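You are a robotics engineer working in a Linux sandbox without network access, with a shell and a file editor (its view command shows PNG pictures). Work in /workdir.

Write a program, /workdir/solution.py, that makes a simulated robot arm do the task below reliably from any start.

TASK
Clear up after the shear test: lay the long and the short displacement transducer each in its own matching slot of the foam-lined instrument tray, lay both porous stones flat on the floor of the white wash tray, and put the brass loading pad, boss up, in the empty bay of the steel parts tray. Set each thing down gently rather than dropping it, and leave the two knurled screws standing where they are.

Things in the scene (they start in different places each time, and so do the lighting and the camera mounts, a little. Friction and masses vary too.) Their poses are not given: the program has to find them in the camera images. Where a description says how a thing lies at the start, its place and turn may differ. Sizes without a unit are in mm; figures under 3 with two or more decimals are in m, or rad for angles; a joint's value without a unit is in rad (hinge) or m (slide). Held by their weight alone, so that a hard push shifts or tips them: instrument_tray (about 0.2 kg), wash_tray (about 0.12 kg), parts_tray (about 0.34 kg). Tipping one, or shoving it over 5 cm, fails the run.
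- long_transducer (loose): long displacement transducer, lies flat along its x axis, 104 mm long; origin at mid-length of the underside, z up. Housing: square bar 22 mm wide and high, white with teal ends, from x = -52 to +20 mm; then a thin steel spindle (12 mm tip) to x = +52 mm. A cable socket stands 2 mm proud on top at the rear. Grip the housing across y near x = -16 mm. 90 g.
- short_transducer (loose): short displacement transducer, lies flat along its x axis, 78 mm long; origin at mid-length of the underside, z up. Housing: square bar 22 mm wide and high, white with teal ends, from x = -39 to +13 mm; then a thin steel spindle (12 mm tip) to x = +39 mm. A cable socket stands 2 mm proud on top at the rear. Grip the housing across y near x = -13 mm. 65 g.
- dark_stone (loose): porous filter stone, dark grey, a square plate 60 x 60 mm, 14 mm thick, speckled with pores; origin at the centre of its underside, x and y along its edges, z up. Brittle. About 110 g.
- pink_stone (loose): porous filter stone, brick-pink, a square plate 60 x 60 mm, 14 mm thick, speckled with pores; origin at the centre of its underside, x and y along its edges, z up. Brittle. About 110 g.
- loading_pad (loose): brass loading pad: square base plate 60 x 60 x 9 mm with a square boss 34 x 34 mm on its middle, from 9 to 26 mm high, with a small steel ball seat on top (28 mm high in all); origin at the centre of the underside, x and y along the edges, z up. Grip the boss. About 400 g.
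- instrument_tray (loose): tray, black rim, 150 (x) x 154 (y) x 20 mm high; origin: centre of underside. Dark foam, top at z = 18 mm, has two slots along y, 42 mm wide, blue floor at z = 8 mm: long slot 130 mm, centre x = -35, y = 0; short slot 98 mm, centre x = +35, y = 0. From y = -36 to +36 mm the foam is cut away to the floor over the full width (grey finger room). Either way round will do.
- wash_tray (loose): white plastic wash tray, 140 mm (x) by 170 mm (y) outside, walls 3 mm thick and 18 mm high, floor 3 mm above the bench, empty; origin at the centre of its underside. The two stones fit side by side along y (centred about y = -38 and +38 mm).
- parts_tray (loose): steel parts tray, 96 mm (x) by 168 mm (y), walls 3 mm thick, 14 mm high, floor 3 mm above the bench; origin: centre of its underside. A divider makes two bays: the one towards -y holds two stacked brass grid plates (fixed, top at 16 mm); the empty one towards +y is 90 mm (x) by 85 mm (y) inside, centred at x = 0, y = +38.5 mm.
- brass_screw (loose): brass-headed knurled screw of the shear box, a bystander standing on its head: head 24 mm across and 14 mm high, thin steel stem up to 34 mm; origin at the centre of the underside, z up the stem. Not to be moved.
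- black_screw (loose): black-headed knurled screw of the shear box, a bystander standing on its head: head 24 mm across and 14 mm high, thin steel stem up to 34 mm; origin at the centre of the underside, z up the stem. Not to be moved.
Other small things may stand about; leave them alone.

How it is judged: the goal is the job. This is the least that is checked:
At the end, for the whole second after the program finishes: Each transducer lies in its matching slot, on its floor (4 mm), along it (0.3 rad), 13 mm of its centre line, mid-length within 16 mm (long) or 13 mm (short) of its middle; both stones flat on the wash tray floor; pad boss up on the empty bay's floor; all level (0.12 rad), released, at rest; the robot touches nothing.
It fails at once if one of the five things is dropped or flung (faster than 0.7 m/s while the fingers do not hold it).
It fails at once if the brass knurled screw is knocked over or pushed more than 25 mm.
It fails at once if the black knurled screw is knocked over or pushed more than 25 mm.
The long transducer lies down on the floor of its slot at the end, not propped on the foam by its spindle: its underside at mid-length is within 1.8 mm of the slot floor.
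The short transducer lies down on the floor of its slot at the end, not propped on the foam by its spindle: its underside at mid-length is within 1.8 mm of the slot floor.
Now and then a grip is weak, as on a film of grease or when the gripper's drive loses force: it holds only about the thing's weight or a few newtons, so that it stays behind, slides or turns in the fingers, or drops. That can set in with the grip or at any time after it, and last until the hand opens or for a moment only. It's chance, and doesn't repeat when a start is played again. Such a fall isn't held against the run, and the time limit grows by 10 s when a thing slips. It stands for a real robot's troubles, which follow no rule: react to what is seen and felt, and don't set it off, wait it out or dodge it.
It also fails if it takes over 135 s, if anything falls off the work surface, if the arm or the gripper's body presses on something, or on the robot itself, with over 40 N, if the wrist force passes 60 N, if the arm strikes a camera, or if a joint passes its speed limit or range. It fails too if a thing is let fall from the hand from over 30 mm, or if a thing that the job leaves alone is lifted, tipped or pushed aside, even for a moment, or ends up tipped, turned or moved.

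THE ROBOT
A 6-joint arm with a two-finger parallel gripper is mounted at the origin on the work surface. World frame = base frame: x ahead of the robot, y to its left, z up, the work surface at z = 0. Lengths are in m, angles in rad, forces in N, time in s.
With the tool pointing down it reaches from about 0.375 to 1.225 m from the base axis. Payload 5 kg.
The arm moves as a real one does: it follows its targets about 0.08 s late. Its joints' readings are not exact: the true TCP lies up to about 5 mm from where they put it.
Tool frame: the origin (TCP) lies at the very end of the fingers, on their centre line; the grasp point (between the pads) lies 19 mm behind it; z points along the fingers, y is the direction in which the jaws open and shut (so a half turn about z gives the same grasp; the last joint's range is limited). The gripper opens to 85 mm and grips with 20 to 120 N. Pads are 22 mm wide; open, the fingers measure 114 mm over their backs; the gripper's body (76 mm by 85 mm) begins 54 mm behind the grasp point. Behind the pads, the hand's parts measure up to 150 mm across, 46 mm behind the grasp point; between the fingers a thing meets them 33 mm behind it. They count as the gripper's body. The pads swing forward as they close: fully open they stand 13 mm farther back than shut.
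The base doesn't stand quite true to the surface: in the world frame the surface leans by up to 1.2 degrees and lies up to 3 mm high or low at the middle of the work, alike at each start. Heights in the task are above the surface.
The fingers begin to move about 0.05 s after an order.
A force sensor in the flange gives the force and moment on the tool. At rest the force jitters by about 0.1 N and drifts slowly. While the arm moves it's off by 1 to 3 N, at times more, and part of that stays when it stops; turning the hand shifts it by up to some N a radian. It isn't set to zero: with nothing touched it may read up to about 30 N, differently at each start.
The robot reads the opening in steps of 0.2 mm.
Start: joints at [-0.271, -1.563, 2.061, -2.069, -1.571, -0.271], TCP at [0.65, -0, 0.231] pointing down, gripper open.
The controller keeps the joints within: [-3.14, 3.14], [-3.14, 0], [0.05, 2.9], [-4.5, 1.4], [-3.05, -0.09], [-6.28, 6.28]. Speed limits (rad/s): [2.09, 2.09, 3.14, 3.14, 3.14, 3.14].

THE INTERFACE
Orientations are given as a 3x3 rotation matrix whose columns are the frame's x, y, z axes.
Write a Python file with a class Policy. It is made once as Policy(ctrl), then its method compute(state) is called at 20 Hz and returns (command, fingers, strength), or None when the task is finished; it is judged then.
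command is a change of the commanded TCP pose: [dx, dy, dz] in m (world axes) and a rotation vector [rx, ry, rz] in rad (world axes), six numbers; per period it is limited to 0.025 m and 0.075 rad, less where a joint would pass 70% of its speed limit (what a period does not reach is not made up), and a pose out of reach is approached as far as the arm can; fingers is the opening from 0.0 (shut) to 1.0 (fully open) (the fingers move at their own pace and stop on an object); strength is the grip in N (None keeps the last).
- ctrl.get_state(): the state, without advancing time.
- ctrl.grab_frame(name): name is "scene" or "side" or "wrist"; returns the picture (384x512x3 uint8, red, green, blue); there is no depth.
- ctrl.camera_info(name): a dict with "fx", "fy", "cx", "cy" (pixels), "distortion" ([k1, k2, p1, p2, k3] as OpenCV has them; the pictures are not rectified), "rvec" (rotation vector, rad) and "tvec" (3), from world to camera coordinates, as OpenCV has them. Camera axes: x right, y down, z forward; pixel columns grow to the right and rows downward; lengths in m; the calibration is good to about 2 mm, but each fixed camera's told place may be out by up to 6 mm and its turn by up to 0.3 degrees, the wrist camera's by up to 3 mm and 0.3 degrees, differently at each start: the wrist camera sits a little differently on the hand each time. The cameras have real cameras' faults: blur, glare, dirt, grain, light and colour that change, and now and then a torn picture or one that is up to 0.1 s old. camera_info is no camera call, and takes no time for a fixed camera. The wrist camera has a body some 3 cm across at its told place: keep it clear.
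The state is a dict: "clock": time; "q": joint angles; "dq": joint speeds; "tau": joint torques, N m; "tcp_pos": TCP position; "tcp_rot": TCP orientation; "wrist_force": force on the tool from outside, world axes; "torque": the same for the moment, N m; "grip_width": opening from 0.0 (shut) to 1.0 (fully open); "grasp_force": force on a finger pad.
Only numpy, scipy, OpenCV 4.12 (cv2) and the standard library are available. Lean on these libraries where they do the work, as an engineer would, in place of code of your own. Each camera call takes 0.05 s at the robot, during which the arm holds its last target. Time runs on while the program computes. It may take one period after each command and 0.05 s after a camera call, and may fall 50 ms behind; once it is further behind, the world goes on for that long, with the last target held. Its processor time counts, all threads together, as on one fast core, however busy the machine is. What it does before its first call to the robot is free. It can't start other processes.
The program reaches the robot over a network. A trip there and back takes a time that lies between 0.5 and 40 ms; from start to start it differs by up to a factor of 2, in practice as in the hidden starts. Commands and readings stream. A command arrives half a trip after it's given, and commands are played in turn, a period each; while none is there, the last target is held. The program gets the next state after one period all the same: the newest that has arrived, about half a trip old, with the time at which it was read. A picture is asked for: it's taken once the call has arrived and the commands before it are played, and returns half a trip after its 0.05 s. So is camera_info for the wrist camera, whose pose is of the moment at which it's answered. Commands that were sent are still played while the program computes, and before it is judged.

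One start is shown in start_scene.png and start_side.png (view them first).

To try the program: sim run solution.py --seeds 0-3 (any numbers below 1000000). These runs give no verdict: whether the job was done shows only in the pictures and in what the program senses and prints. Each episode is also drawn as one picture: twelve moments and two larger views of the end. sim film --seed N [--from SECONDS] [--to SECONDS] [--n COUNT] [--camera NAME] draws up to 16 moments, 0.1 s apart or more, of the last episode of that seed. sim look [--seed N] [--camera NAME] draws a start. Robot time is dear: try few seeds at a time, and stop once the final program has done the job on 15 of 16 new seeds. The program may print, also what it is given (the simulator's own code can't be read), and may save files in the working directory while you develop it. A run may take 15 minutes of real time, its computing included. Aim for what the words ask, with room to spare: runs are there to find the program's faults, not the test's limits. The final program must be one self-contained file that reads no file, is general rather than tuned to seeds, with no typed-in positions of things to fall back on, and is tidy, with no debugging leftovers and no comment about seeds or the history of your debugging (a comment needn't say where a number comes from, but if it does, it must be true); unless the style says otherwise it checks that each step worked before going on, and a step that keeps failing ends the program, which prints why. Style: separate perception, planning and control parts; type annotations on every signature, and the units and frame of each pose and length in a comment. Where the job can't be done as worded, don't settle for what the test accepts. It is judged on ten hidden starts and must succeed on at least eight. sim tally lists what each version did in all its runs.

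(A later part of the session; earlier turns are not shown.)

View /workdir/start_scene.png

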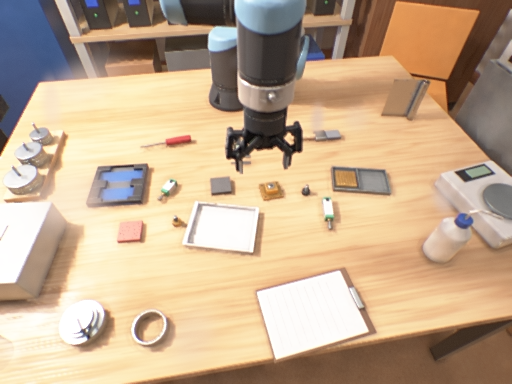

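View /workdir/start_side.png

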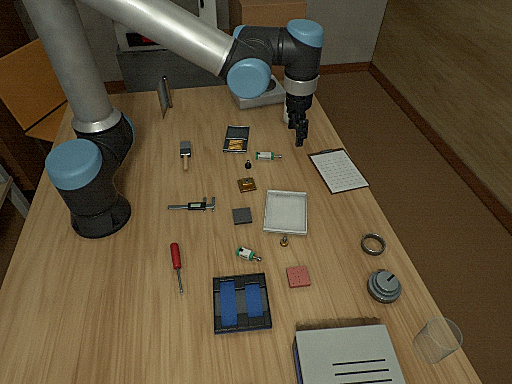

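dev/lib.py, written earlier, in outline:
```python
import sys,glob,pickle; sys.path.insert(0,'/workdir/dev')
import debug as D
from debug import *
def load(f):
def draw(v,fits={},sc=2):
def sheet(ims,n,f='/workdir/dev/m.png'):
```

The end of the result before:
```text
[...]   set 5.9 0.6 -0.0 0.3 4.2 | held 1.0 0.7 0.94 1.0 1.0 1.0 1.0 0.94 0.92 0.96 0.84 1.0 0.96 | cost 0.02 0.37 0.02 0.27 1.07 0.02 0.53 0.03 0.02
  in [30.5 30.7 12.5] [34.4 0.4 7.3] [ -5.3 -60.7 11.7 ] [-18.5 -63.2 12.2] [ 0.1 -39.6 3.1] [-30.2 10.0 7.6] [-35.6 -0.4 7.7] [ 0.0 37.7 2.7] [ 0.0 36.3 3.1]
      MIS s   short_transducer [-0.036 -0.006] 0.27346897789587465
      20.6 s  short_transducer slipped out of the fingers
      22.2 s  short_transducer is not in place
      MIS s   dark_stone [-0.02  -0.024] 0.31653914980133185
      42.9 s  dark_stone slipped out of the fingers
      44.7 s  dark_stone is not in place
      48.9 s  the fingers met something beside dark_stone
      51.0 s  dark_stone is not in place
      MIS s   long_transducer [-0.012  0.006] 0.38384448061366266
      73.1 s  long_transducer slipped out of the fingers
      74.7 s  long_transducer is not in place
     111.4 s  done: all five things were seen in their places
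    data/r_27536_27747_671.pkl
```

```bash
cd /workdir; cat > dev/ends.py <<'E'
from lib import *
import re
D.dbg=lambda *a:0
out=[]
for f in re.findall(r'data/r_\S+',open(sys.argv[1]).read()):
    R,V=load(f);S=Scene(V[:6]);row=[]
    for t in ('instrument_tray','wash_tray','parts_tray'):
        p=S.poses[t];v=[v for v in V[6:] if .13<v.tool[2,3]<.17 and np.linalg.norm((v.tool@[.05,0,0,1])[:2]-p[:2,3])<.06][-1]
        g=np.arange(-110,110)*1e-3;P=np.dstack([*np.meshgrid(g,g),np.full((220,220),.016)])
        row.append(np.clip(sample(v.picture,v.project(transform(p,P)))-10,0,255).astype(np.uint8))
    out.append(np.hstack(row))
sheet(out,2 if len(out)<9 else 3)
E
python3 dev/ends.py dev/out.txt; ls -t pics | head -4
```

View /workdir/dev/m.png

```bash
cd /workdir; sed -n '/^class Scene/,$p' solution.py
```

```text
film_28_203.png
film_28_202.png
film_28_201.png
film_28_200.png
```

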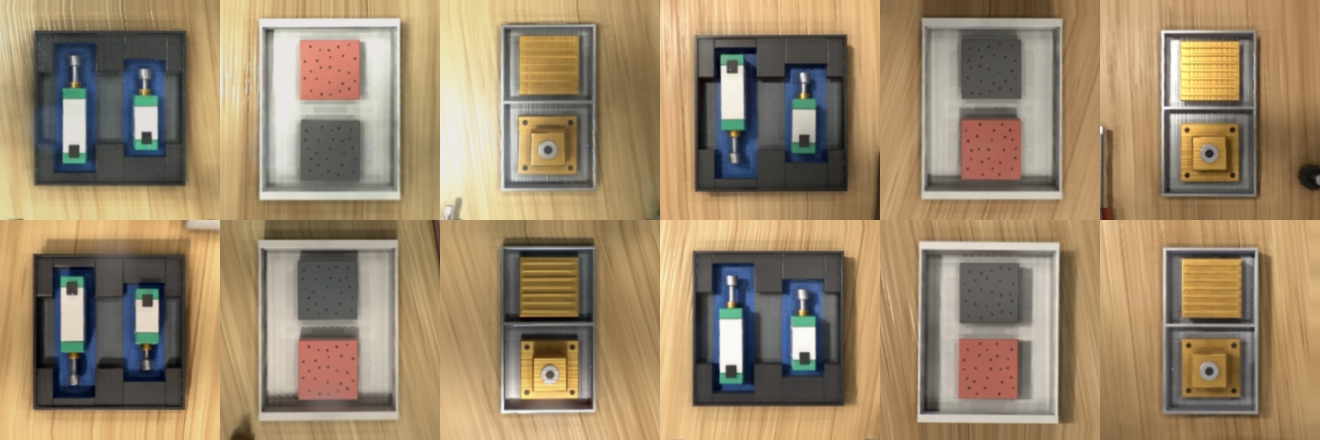

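```text
class Scene:
    """What is known about the bench and the things on it."""

    def __init__(self, views: Sequence[View]) -> None:
        """Finds everything in views that together cover the work area; the surest match is placed first."""
        self.poses: dict[str, Array] = {}  # world frame
        tops = {lift: TopView(views, Bench(), lift, WORK_AREA) for lift in {s.patch_height for s in SHAPES.values()}}
        low = tops[min(tops)]
        free = np.ones_like(low.seen)

        def seek(name: str) -> tuple[float, Optional[Array]]:
            return find(SHAPES[name], tops[SHAPES[name].patch_height], free, views, Bench())

        matches = {name: seek(name) for name in SHAPES}
        while matches:
            name = max(matches, key=lambda other: matches[other][0])
            pose = matches.pop(name)[1]
            if pose is None and "screw" not in name:  # a screw that is missed still counts as clutter
                raise StepFailed(f"{name} was not found")
            if pose is not None:
                self.poses[name] = pose
                free &= ~lies_over(SHAPES[name], pose, low.xy, 0.012)
                for other, (_, rival) in matches.items():
                    if rival is not None and lies_over(SHAPES[name], pose, rival[:2, 3], 0.005):
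                        matches[other] = seek(other)
        self.bench = Bench.through(np.array([pose[:3, 3] for pose in self.poses.values()]))
        self.doubtful: list[str] = []  # trays that need a closer look
        for name, pose in self.poses.items():
            self.poses[name] = self.bench.pose(pose[:2, 3], yaw_of(pose))
            if "tray" in name:
                support = self.measure_tray(name, best_views(SHAPES[name], pose, views)[:1])
                if support < 0.9 or abs(self.bench.height_of(pose)) > 0.005:
                    self.doubtful.append(name)
        strange = cv2.morphologyEx(np.uint8(free & (low.channels["wood"] < 0.3)), cv2.MORPH_OPEN, np.ones((2, 2)))
        self.clutter = low.xy[strange > 0]  # world x, y (m) of whatever else stands about

    def tops_near(self, xy: Array, skipped: str) -> Array:
        """World points (m) around world x, y (m) on the top faces of all known things but one."""
        points = np.vstack([transform(pose, SHAPES[name].tops) for name, pose in self.poses.items() if name != skipped])
        return points[np.linalg.norm(points[:, :2] - xy, axis=1) < 0.11]

    def resting_pose(self, name: str, pose: Array) -> Array:
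        """The world pose in which a thing rests on whatever is under it, at the place and heading of `pose`."""
        shape, flat = SHAPES[name], self.bench.pose(pose[:2, 3], yaw_of(pose))
        others = transform(np.linalg.inv(flat), self.tops_near(pose[:2, 3], name))
        props = [shape.corners.reshape(-1, 3) * (1, 1, -1)]  # where its base plane must pass above
        for solid in shape.solids:
            under = ((others[:, :2] > solid[:2, 0] + 0.001) & (others[:, :2] < solid[:2, 1] - 0.001)).all(1)
            props.append(others[under] - (0, 0, solid[2, 0]))
        points = np.vstack(props)
        plane = linprog([1, *shape.solids[0, :2].mean(1)], -np.c_[np.ones(len(points)), points[:, :2]], -points[:, 2],
                        bounds=[(None, None), (-0.7, 0.7), (-0.7, 0.7)]).x
        return flat @ make_pose((0, 0, plane[0]), (np.arctan(plane[2]), -np.arctan(plane[1]), 0))

    def lies_on_bench(self, name: str) -> bool:
        """Whether a thing is thought to lie on the bare bench."""
        return self.bench.height_of(self.resting_pose(name, self.poses[name])) < 0.001

    def measure(self, name: str, views: Sequence[View]) -> float:
        """Corrects a loose thing's pose from close views of it, if it is seen there; returns the fit's support."""
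        shape, guess = SHAPES[name], self.poses[name]
        level = self.bench.pose(guess[:2, 3], yaw_of(guess), self.bench.height_of(guess))
        best = fit_standing(shape, level, views, 0.008, 0.12)
        rest = self.resting_pose(name, best.pose)
        if tilt_of(relative(best.pose, rest)) > 0.04 or best.support < GOOD_SUPPORT:
            for start in (best.pose, guess):  # it may be propped on something
                fit = fit_standing(shape, self.resting_pose(name, start), views, 0.008, 0.15)
                fit = fit_standing(shape, self.resting_pose(name, fit.pose), views, 0.003, 0.05)
                best = max(best, fit, key=lambda each: each.support)
            rest = self.resting_pose(name, best.pose)
        if abs(rest[2, 3] - best.pose[2, 3]) > 0.005:  # things do not hover, unless on something unknown
            lowered = fit_sliding(shape, raised(best.pose, rest[2, 3] - best.pose[2, 3]), views, 0.006, 0.05)
            if lowered.support > best.support - 0.15:
                best = lowered
        if best.support > POOR_SUPPORT:
            sag = rest[2, 3] - best.pose[2, 3]  # the support's height is the surer of the two, if they roughly agree
            self.poses[name] = raised(best.pose, 0.7 * sag if abs(sag) < 0.007 else 0.0)
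        return best.support

    def measure_tray(self, name: str, views: Sequence[View]) -> float:
        """Corrects a tray's pose from views of the whole of it; returns the fit's support."""
        shape, pose = SHAPES[name], self.poses[name]
        fit = max((fit_sliding(shape, pose, views, *reach) for reach in ((0.004, 0.02), (0.014, 0.1))),
                  key=lambda each: each.support)
        if fit.support > POOR_SUPPORT:
            self.poses[name] = fit.pose
        return fit.support

    def refind(self, name: str, views: Sequence[View], area: Array) -> bool:
        """Seeks a loose thing that is not where it was thought, in a world area given as WORK_AREA."""
        shape = SHAPES[name]
        top = TopView(views, self.bench, shape.patch_height + 0.003, area)
        allowed = ~lies_over(GRID_PLATES, self.poses["parts_tray"], top.xy, -0.024)
        for other, pose in self.poses.items():
            if other != name and "tray" not in other:
                allowed &= ~lies_over(SHAPES[other], pose, top.xy, 0.004 if "transducer" in other else -0.01)
        pose = find(shape, top, allowed, views, self.bench)[1]
        if pose is not None:
            self.poses[name] = pose
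        return pose is not None


# ======================================================================================
# Planning
# ======================================================================================

POINT_DOWN = make_pose(rotvec=(np.pi, 0, 0))  # turns a frame with z up into a tool frame
INNER_REACH, OUTER_REACH = 0.39, 0.75  # m from the base axis between which routes run
CARRY_HEIGHT = 0.048  # m from the bench to the underside of a carried thing; the screws are 0.034 high
FREE_HEIGHT = 0.055  # m above the bench at which the TCP passes over everything
INSPECTION_HEIGHT = 0.15  # m from the bench to the TCP at which a whole tray is in the picture
RIM_CLEARANCE = 0.017  # m above its goal at which a thing is still higher than any tray's rim
RELEASE_GAP = 0.005  # m by which each pad leaves a thing that is set down
SURVEY_STOPS = ((0.6, 0.28), (0.38, 0.32), (0.45, 0.0), (0.38, -0.32), (0.6, -0.28))  # TCP, world x, y (m)
SURVEY_HEIGHT = 0.27  # TCP, world z (m)


@dataclass(frozen=True)
class Job:
    """How one thing is gripped and where it belongs."""

    tray: str
    spots: Sequence[tuple[float, float, float]]  # places for the thing's origin (m, tray frame)
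    turns: Sequence[float]  # its allowed headings in the tray, and of the grip on it (rad)
    tolerance: tuple[float, float]  # how far off its spot it may end up (m, along the tray's x and y)
    width: float  # m between the pads
    grip_x: float  # where it is gripped (m, own frame)
    tip_z: float  # height of the fingertips on it (m, own frame)
    strength: float  # N


SQUARE_TURNS = (0, np.pi / 2, np.pi, -np.pi / 2)
STONE_JOB = Job("wash_tray", [(0, -0.0395, 0.003), (0, 0.0395, 0.003)], SQUARE_TURNS, (0.025, 0.007),
                0.060, 0, 0.0045, 25)
JOBS = {
    "long_transducer": Job("instrument_tray", [(-0.035, 0, 0.008)], (np.pi / 2, -np.pi / 2), (0.007, 0.009),
                           0.022, -0.016, 0.0055, 25),
    "short_transducer": Job("instrument_tray", [(0.035, 0, 0.008)], (np.pi / 2, -np.pi / 2), (0.007, 0.007),
                            0.022, -0.013, 0.0055, 25),
    "dark_stone": STONE_JOB,
    "pink_stone": STONE_JOB,
    "loading_pad": Job("parts_tray", [(0, 0.0385, 0.003)], SQUARE_TURNS, (0.011, 0.009), 0.034, 0, 0.013, 35),
}


@dataclass
class Grasp:
    """A way to take a thing."""

    tool: Array  # TCP pose once the fingers are shut on it, in the thing's frame
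    opening: float  # m between the pads on the way down
    cost: float  # near 0 if there is room to spare, about 1 if the fingers would just touch something

    def above(self, pose: Array, distance: float) -> Array:
        """World TCP pose `distance` (m) short of the grasp on a thing at the world pose `pose`."""
        return pose @ raised(self.tool, distance)


def obstacles(scene: Scene, skipped: str, near: Array) -> tuple[Array, Array]:
    """World points (m) close to the point `near`: on the known things other than `skipped`, and on clutter."""
    clutter = scene.clutter[np.linalg.norm(scene.clutter - near[:2], axis=1) < 0.11]
    return scene.tops_near(near[:2], skipped), np.c_[clutter, scene.bench.z(clutter) + 0.02]


def crowding(tool: Array, width: float, opening: float, nearby: tuple[Array, Array]) -> float:
    """Cost of having the fingers at a world pose, anywhere between `width` and `opening` (m) apart."""
    cost = 0.0
    for points, weight in zip(nearby, (1.0, 0.3)):
        local = transform(np.linalg.inv(tool), points)
        x, y = np.abs(local[local[:, 2] < -pad_setback(width) + 0.001, :2]).T
        dx, dy = x - PAD_HALF_WIDTH, np.maximum(y - opening / 2 - FINGER_THICKNESS, width / 2 - y)
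        gaps = np.hypot(np.maximum(dx, 0), np.maximum(dy, 0)) + np.minimum(np.maximum(dx, dy), 0)
        cost += weight * np.exp(-gaps.min(initial=1) / 0.004)
    return float(cost)


def turning(start: Array, end: Array) -> float:
    """Small cost of turning the hand between two world poses; it also keeps the last joint near its middle."""
    return 0.01 * abs(yaw_of(end) - yaw_of(start)) + 0.02 * max(0.0, abs(yaw_of(end)) - np.pi / 2)


def plan_grasp(scene: Scene, name: str, tool: Array) -> Grasp:
    """The grasp with the most room for the fingers, starting from the TCP at the world pose `tool`."""
    job, pose = JOBS[name], scene.poses[name]
    nearby = obstacles(scene, name, pose[:3, 3])
    centre = (job.grip_x, 0, job.tip_z - pad_setback(job.width))
    options = []
    for turn, shift, gap in itertools.product(job.turns, (0, -0.006, 0.006), (0.012, 0.009, 0.006, 0.004)):
        local = make_pose(centre, (0, 0, turn - job.turns[0])) @ make_pose((shift, 0, 0)) @ POINT_DOWN
        opening = job.width + 2 * gap
        cost = crowding(pose @ local, job.width, opening, nearby) + np.exp(-gap / 0.003) + 25 * abs(shift)
        options.append(Grasp(local, opening, cost + turning(tool, pose @ local)))
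    return min(options, key=lambda grasp: grasp.cost)


def free_spots(scene: Scene, name: str) -> list[Array]:
    """The thing's spots (m, tray frame); of several, the one farthest from the other things that go there."""
    job = JOBS[name]
    spots = [np.array(spot) for spot in job.spots]
    for other in JOBS:
        place = relative(scene.poses[job.tray], scene.poses[other])[:2, 3]
        if other != name and JOBS[other] is job and np.abs(place).max() < 0.11:
            return [max(spots, key=lambda spot: np.linalg.norm(spot[:2] - place))]
    return spots


def plan_placement(scene: Scene, name: str, grip: Array, tool: Array) -> Array:
    """The thing's goal pose in the world, given the TCP pose in the thing's frame and in the world."""
    job, tray = JOBS[name], scene.poses[JOBS[name].tray]

    def cost(goal: Array) -> float:
        end = tray @ goal @ grip
        nearby = obstacles(scene, name, end[:3, 3])
        jaws_along_y = abs((goal @ grip)[1, 1])  # two spots in a row leave finger room only along x
        return (crowding(end, job.width, job.width + 2 * RELEASE_GAP, nearby) + 3 * turning(tool, end)
                + (len(job.spots) - 1) * jaws_along_y + 0.1 * np.linalg.norm(end[:3, 3] - tool[:3, 3]))

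    return tray @ min((make_pose(spot, (0, 0, turn)) for spot in free_spots(scene, name) for turn in job.turns),
                      key=cost)


def headroom(name: str) -> float:
    """How far (m) the hand must be above its grasp for the fingertips to be clear of the thing's top."""
    return SHAPES[name].bounds[2, 1] - JOBS[name].tip_z + 0.002


def in_place(scene: Scene, name: str) -> bool:
    """Whether a thing lies on its spot, square to its tray and down on the floor."""
    job = JOBS[name]
    pose = relative(scene.poses[job.tray], scene.poses[name])
    askew = min(abs(wrap(yaw_of(pose) - turn)) for turn in job.turns)
    if askew > 0.15 or not any((np.abs(pose[:3, 3] - spot) < (*job.tolerance, 0.007)).all() for spot in job.spots):
        return False
    rest = relative(scene.poses[job.tray], scene.resting_pose(name, scene.poses[name]))
    return tilt_of(rest) < 0.02 and abs(rest[2, 3] - job.spots[0][2]) < 0.001


def next_job(scene: Scene, names: Iterable[str], tool: Array) -> str:
    """The thing to take next: one that lies on something else, or a near one that is not hemmed in."""
    return min(names, key=lambda name: 10 * scene.lies_on_bench(name) + plan_grasp(scene, name, tool).cost
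               + 0.5 * np.linalg.norm(scene.poses[name][:2, 3] - tool[:2, 3]))


def bezier(start: Array, bend: Array, end: Array, shares: Array) -> Array:
    """Points at the given shares (0 to 1) of the curve from `start` to `end` that is drawn towards `bend`."""
    u = shares[:, None]
    return (1 - u) ** 2 * start + 2 * u * (1 - u) * bend + u ** 2 * end


def plan_route(scene: Scene, name: Optional[str], start: Array, end: Array) -> Array:
    """The `bend` (world, m) of a short curve between two world points that stays in reach and,
    if the thing `name` is carried, passes beside the screws and other things rather than over them."""
    middle = (start + end) / 2
    steps = np.linspace(-0.3, 0.3, 13)
    bends = middle + np.array([(x, y, 0) for x in steps for y in steps])
    paths = bezier(start, bends[:, None], end, np.linspace(0, 1, 25))[..., :2]
    radii = np.linalg.norm(paths, axis=2)
    stray = np.maximum.reduce([INNER_REACH + 0.02 - radii, radii - OUTER_REACH, np.abs(paths[..., 1]) - 0.43])
    toll = 1 + 30 * ramp(stray, 0, 0.02)
    for other, pose in scene.poses.items():
        if name is not None and other != name:
            outside = np.abs((paths - pose[:2, 3]) @ pose[:2, :2]) - SHAPES[other].bounds[:2, 1]
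            distance = np.linalg.norm(np.maximum(outside, 0), axis=2)
            toll += (8 if "screw" in other else 1.5) * ramp(distance, 0.07, 0.03)
< truncated lines 265-358 >
...    stride = pose[:3, 3] - self.target[:3, 3]
                if self.has_lost_grip():
                    yield from self.brake(stride)
                    raise Slipped
                yield from self.step(pose)
            yield from self.settle()
            error = relative(goal, self.tool())
            if np.linalg.norm(error[:3, 3]) < 0.002 and abs(yaw_of(error)) < 0.01:
                return
            self.target, bend = self.tool(), None  # the controller cut the move short: go on from here
        raise StepFailed(f"the arm cannot reach {goal[:3, 3].round(3)}")

    def brake(self, stride: Array) -> Steps:
        """Slows to a halt from a given shift per period (m, world frame); a descent stops at once."""
        stride = np.maximum(stride, (-np.inf, -np.inf, 0))
        for share in (0.7, 0.4, 0.15):
            yield from self.step(make_pose(share * stride) @ self.target)

    def creep(self, goal: Array, speed: float, force: float) -> Steps:
        """Creeps down to a world TCP pose, but stops if it meets `force` (N); returns whether it did."""
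        count = max(1, int(np.ceil(np.linalg.norm(goal[:3, 3] - self.target[:3, 3]) / (speed * PERIOD))))
        stride = make_pose((goal[:3, 3] - self.target[:3, 3]) / count)
        forces = [self.lifting_force()]
        for period in range(count + 2):
            before = self.tool()[2, 3]
            yield from self.step(stride @ self.target if period < count else self.target)
            if self.has_lost_grip():
                raise Slipped
            if self.lifting_force() - np.median(forces[:5]) > force:
                yield from self.step(raised(self.target, before - self.target[2, 3]))
                return True
            forces.append(self.lifting_force())
        return False

    def let_go(self, opening: float) -> None:
        """Orders the fingers to an opening (m), without waiting for them."""
        self.opening, self.held_width = min(opening, MAX_OPENING), None

    def await_fingers(self) -> Steps:
        """Waits until the fingers are where they were ordered, or have stopped on something."""
        widths = []
        for _ in range(40):
            yield from self.wait(1)
            widths.append(self.width())
            if abs(widths[-1] - self.opening) < 0.001 or (len(widths) > 3 and np.ptp(widths[-4:]) < 0.0003):
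                break

    def open(self, opening: float) -> Steps:
        """Opens the fingers to `opening` (m)."""
        self.let_go(opening)
        yield from self.await_fingers()

    def grip(self, width: float, strength: float) -> Steps:
        """Slowly shuts the fingers with `strength` (N); returns whether they hold a thing `width` (m) wide."""
        self.strength, rest = strength, self.lifting_force()
        for self.opening in np.arange(self.width(), width - 0.007, -0.0025):
            pressing = self.lifting_force() - rest > PRESS_FORCE  # the pads swing forward as they shut
            yield from self.step(raised(self.target, 0.0004 if pressing else 0.0))
        self.opening = 0.0
        yield from self.await_fingers()
        if abs(self.width() - width) < 0.004 and not self.is_weak():
            self.held_width = self.width()
        return self.held_width is not None

    def look(self) -> View:
        """A wrist picture with the hand masked out; the arm must be still."""
        frame, info = self.ctrl.grab_frame("wrist"), self.ctrl.camera_info("wrist")
        self.state = self.ctrl.get_state()
        view = make_view(frame, info, self.tool())
        view.camera[:3, 3] += view.tool[:3, :3] @ self.camera_shift
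        view.hide(hand_shape(self.width()), view.tool)
        return view

    def calibrate(self, views: Sequence[View]) -> None:
        """Corrects the camera's place, in these views of the open hand and in all later ones."""
        shift = mount_error(views)
        self.camera_shift += shift
        for view in views:
            view.camera[:3, 3] += view.tool[:3, :3] @ shift


def trajectory(start: Array, goal: Array, speed: float, bend: Optional[Array]) -> list[Array]:
    """World TCP poses, one per period, from rest to rest. The heading never passes through a half turn."""
    middle = (start[:3, 3] + goal[:3, 3]) / 2 if bend is None else bend
    curve = bezier(start[:3, 3], middle, goal[:3, 3], np.linspace(0, 1, 41))
    distances = np.r_[0, np.cumsum(np.linalg.norm(np.diff(curve, axis=0), axis=1) + 1e-9)]
    yaws = yaw_of(start), yaw_of(goal)
    leans = [Rotation.from_rotvec((0, 0, -yaw)) * Rotation.from_matrix(pose[:3, :3])
             for yaw, pose in zip(yaws, (start, goal))]
    lean = (leans[1] * leans[0].inv()).as_rotvec()
    angle = np.hypot(yaws[1] - yaws[0], np.linalg.norm(lean))
    cruise = max(distances[-1] / speed, angle / TURN_SPEED)  # s that it would take at full speed
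    effort = max(distances[-1] / ACCELERATION, angle / 6.0) * np.pi / 2  # s^2
    run_up = max(min(effort / (cruise + 1e-9), np.sqrt(effort)), PERIOD)
    count = int(np.ceil((max(cruise, run_up) + run_up) / PERIOD))
    times = (np.arange(count) + 0.5) * PERIOD
    pace = np.sin(np.pi / 2 * np.minimum(np.minimum(times, count * PERIOD - times) / run_up, 1)) ** 2
    poses = []
    for share in np.cumsum(pace) / pace.sum():
        position = [np.interp(share * distances[-1], distances, axis) for axis in curve.T]
        poses.append(make_pose(position, (0, 0, yaws[0] + share * (yaws[1] - yaws[0])))
                     @ make_pose(rotvec=share * lean) @ make_pose(rotvec=leans[0].as_rotvec()))
    return poses


class Policy:
    """Surveys the bench, then takes each thing to its tray and checks that it lies right."""

    def __init__(self, ctrl: Any) -> None:
        self.arm = Arm(ctrl)
        self.scene: Scene
        self.steps = self.run()

    def compute(self, state: dict[str, Any]) -> Optional[Command]:
        """The command for the next period, or None when the program is over."""
        self.arm.state = state
        command = next(self.steps, None)
        return command

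    def say(self, text: str) -> None:
        """Prints a line of the log."""
        print(f"{self.arm.state['clock']:6.1f} s  {text}")

    def run(self) -> Steps:
        """The whole task."""
        try:
            yield from self.find_everything()
            attempts = dict.fromkeys(JOBS, 0)
            while waiting := [name for name in JOBS if not in_place(self.scene, name)]:
                name = next_job(self.scene, waiting, self.arm.target)
                if attempts[name] == ATTEMPTS:
                    raise StepFailed(f"{name} is still not in place after {ATTEMPTS} attempts")
                yield from self.put_away(name, first_try=attempts[name] == 0)
                attempts[name] += 1
                self.say(f"{name} is {'in' if in_place(self.scene, name) else 'not in'} place")
            self.say("done: all five things were seen in their places")
        except StepFailed as failure:
            self.say(f"giving up: {failure}")

    def survey(self, offset: Sequence[float] = (0, 0, 0)) -> Steps:
        """Returns views that cover the work area, from the survey's stops moved by `offset` (m, world frame)."""
        self.arm.let_go(MAX_OPENING)
        views = [self.arm.look()]
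        for x, y in SURVEY_STOPS:
            yield from self.arm.move(make_pose(np.add((x, y, SURVEY_HEIGHT), offset)) @ POINT_DOWN, TRAVEL_SPEED)
            views.append(self.arm.look())
        return views

    def find_everything(self) -> Steps:
        """Calibrates the camera and builds the scene."""
        views = yield from self.survey()
        self.arm.calibrate(views)
        try:
            self.scene = Scene(views)
        except StepFailed as failure:
            self.say(f"{failure}: looking again")
            self.scene = Scene(views + (yield from self.survey((0.05, 0.06, 0.04))))
        for tray in self.scene.doubtful:
            yield from self.travel(viewpoint(self.scene.bench, self.scene.poses[tray][:2, 3], 0.0, INSPECTION_HEIGHT))
            if self.scene.measure_tray(tray, [self.arm.look()]) < POOR_SUPPORT:
                raise StepFailed(f"{tray} is not where it was seen")

    def put_away(self, name: str, first_try: bool) -> Steps:
        """One attempt to take a thing to its place, and a look at where it has ended up."""
        lost = False
        try:
            grasp = yield from self.approach(name)
            if grasp is not None:
                yield from self.transfer(name, grasp, may_put_back=first_try)
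        except Slipped:
            self.say(f"{name} slipped out of the fingers")
            self.arm.let_go(self.arm.width())
            self.scene.poses[name] = self.scene.bench.pose(self.arm.tool()[:2, 3], yaw_of(self.scene.poses[name]))
            lost = True
        yield from self.inspect(name, lost)

    def travel(self, goal: Array) -> Steps:
        """Moves the empty hand to a world TCP pose above the things."""
        yield from self.arm.move(goal, TRAVEL_SPEED, plan_route(self.scene, None, self.arm.target[:3, 3], goal[:3, 3]))

    def inspect(self, name: str, lost: bool) -> Steps:
        """Lifts the empty hand and measures where a thing is and, if its tray is near, that and what is in it."""
        arm, scene, tray = self.arm, self.scene, JOBS[name].tray
        rise = FREE_HEIGHT - scene.bench.height_of(arm.target)
        yield from arm.move(raised(arm.target, max(rise, 0.0)), CARRY_SPEED)
        arm.let_go(MAX_OPENING)
        views = [arm.look()]
        xy, tray_xy = scene.poses[name][:2, 3], scene.poses[tray][:2, 3]
        at_tray = np.linalg.norm(xy - tray_xy) < 0.1
        yield from self.travel(viewpoint(scene.bench, tray_xy if at_tray else xy, yaw_of(arm.target), INSPECTION_HEIGHT))
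        views.insert(0, arm.look())
        if at_tray:
            scene.measure_tray(tray, views[:1])
            for other in JOBS:
                if other != name and lies_over(SHAPES[tray], scene.poses[tray], scene.poses[other][:2, 3], 0.0):
                    scene.measure(other, views[:1])
        if lost or scene.measure(name, views) < POOR_SUPPORT + 0.1:
            yield from self.search(name, views)

    def search(self, name: str, views: list[View]) -> Steps:
        """Finds a lost thing: in the given views, else from higher up, else anywhere on the bench."""
        arm, scene = self.arm, self.scene
        xy = scene.poses[name][:2, 3]
        area = xy[:, None] + np.array([-0.16, 0.16])
        if not scene.refind(name, views, area):
            yield from self.travel(viewpoint(scene.bench, xy, wrap(yaw_of(arm.target) + np.pi / 2, np.pi), 0.24))
            views.append(arm.look())
            if not scene.refind(name, views, area):
                views = yield from self.survey()
                if not scene.refind(name, views, WORK_AREA):
                    raise StepFailed(f"{name} is lost")
        scene.measure(name, views)

    def approach(self, name: str) -> Steps:
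        """Measures a thing closely and brings the open fingers down beside it; returns the Grasp, or None.

        The fingers feel their way down if room is short or the thing's pose is in doubt."""
        arm, scene = self.arm, self.scene
        grasp, pose = plan_grasp(scene, name, arm.target), scene.poses[name]
        yield from self.travel(viewpoint(scene.bench, pose[:2, 3], yaw_of(pose @ grasp.tool), 0.085))
        views = [arm.look()]
        yield from self.travel(grasp.above(pose, FREE_HEIGHT))
        views.append(arm.look())
        support = scene.measure(name, views)
        if support < POOR_SUPPORT:
            self.say(f"{name} is not where it was seen")
            return None
        grasp, pose = plan_grasp(scene, name, arm.target), scene.poses[name]
        arm.let_go(grasp.opening)
        yield from arm.move(grasp.above(pose, FREE_HEIGHT - 0.01), APPROACH_SPEED)
        yield from arm.await_fingers()
        wary = grasp.cost > 0.5 or support < GOOD_SUPPORT or not scene.lies_on_bench(name)
        yield from arm.move(grasp.above(pose, headroom(name) if wary else 0.001), APPROACH_SPEED)
        if (yield from arm.creep(grasp.above(pose, 0.0), FEEL_SPEED, TOUCH_FORCE)):
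            self.say(f"the fingers met something beside {name}")
            yield from arm.move(raised(arm.target, 0.002), APPROACH_SPEED)
            if relative(grasp.above(pose, 0.0), arm.target)[2, 3] < 0.007 - headroom(name):
                return None
        return grasp

    def transfer(self, name: str, grasp: Grasp, may_put_back: bool) -> Steps:
        """Grips a thing, lifts it, carries it to its tray and sets it down, unless the grip is seen to be poor."""
        arm, scene, job, pose = self.arm, self.scene, JOBS[name], self.scene.poses[name]
        if not (yield from arm.grip(job.width, job.strength)):
            self.say(f"no proper grip on {name}: {arm.width() / MM:.0f} mm, {arm.state['grasp_force']:.0f} N")
            yield from arm.open(grasp.opening)
            return
        grip, gripped = relative(pose, arm.target), arm.look()  # TCP pose in the thing's frame
        lift = max(CARRY_HEIGHT, scene.bench.height_of(pose) + 0.035)
        yield from arm.move(scene.bench.pose(pose[:2, 3], yaw_of(pose), lift) @ grip, APPROACH_SPEED)
        if may_put_back and (arm.is_weak() or has_shifted(SHAPES[name], grip, gripped, arm.look())):
            self.say(f"{name} is not held firmly: putting it back")
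            yield from self.set_down(name, pose, grip, shifted=True)
            return
        goal = plan_placement(scene, name, grip, arm.target)
        above = raised(goal @ grip, CARRY_HEIGHT - scene.bench.height_of(goal))
        yield from arm.move(above, CARRY_SPEED, plan_route(scene, name, arm.target[:3, 3], above[:3, 3]))
        shifted = has_shifted(SHAPES[name], grip, gripped, arm.look())
        if shifted:
            self.say(f"{name} has shifted in the fingers")
        yield from self.set_down(name, goal, grip, shifted)

    def set_down(self, name: str, goal: Array, grip: Array, shifted: bool) -> Steps:
        """Lowers the held thing to a world pose until it is felt to land, and lets go.

        `grip` is the TCP pose in the thing's frame. The hand creeps over as much height as the thing could
        have slid. One that has `shifted` may hang askew, so it is pressed hard enough to turn it level."""
        arm, end = self.arm, goal @ grip
        force = LEVELLING_FORCE if shifted else TOUCH_FORCE
        yield from arm.move(raised(end, max(headroom(name), RIM_CLEARANCE) + (0.012 if shifted else 0.0)), APPROACH_SPEED)
        landed = yield from arm.creep(raised(end, -0.0015), CREEP_SPEED, force)
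        if not landed and not (yield from arm.creep(raised(end, -0.02), FEEL_SPEED, TOUCH_FORCE)):
            raise StepFailed(f"found no floor under {name}")
        self.scene.poses[name] = goal
        yield from arm.open(JOBS[name].width + 2 * RELEASE_GAP)
```

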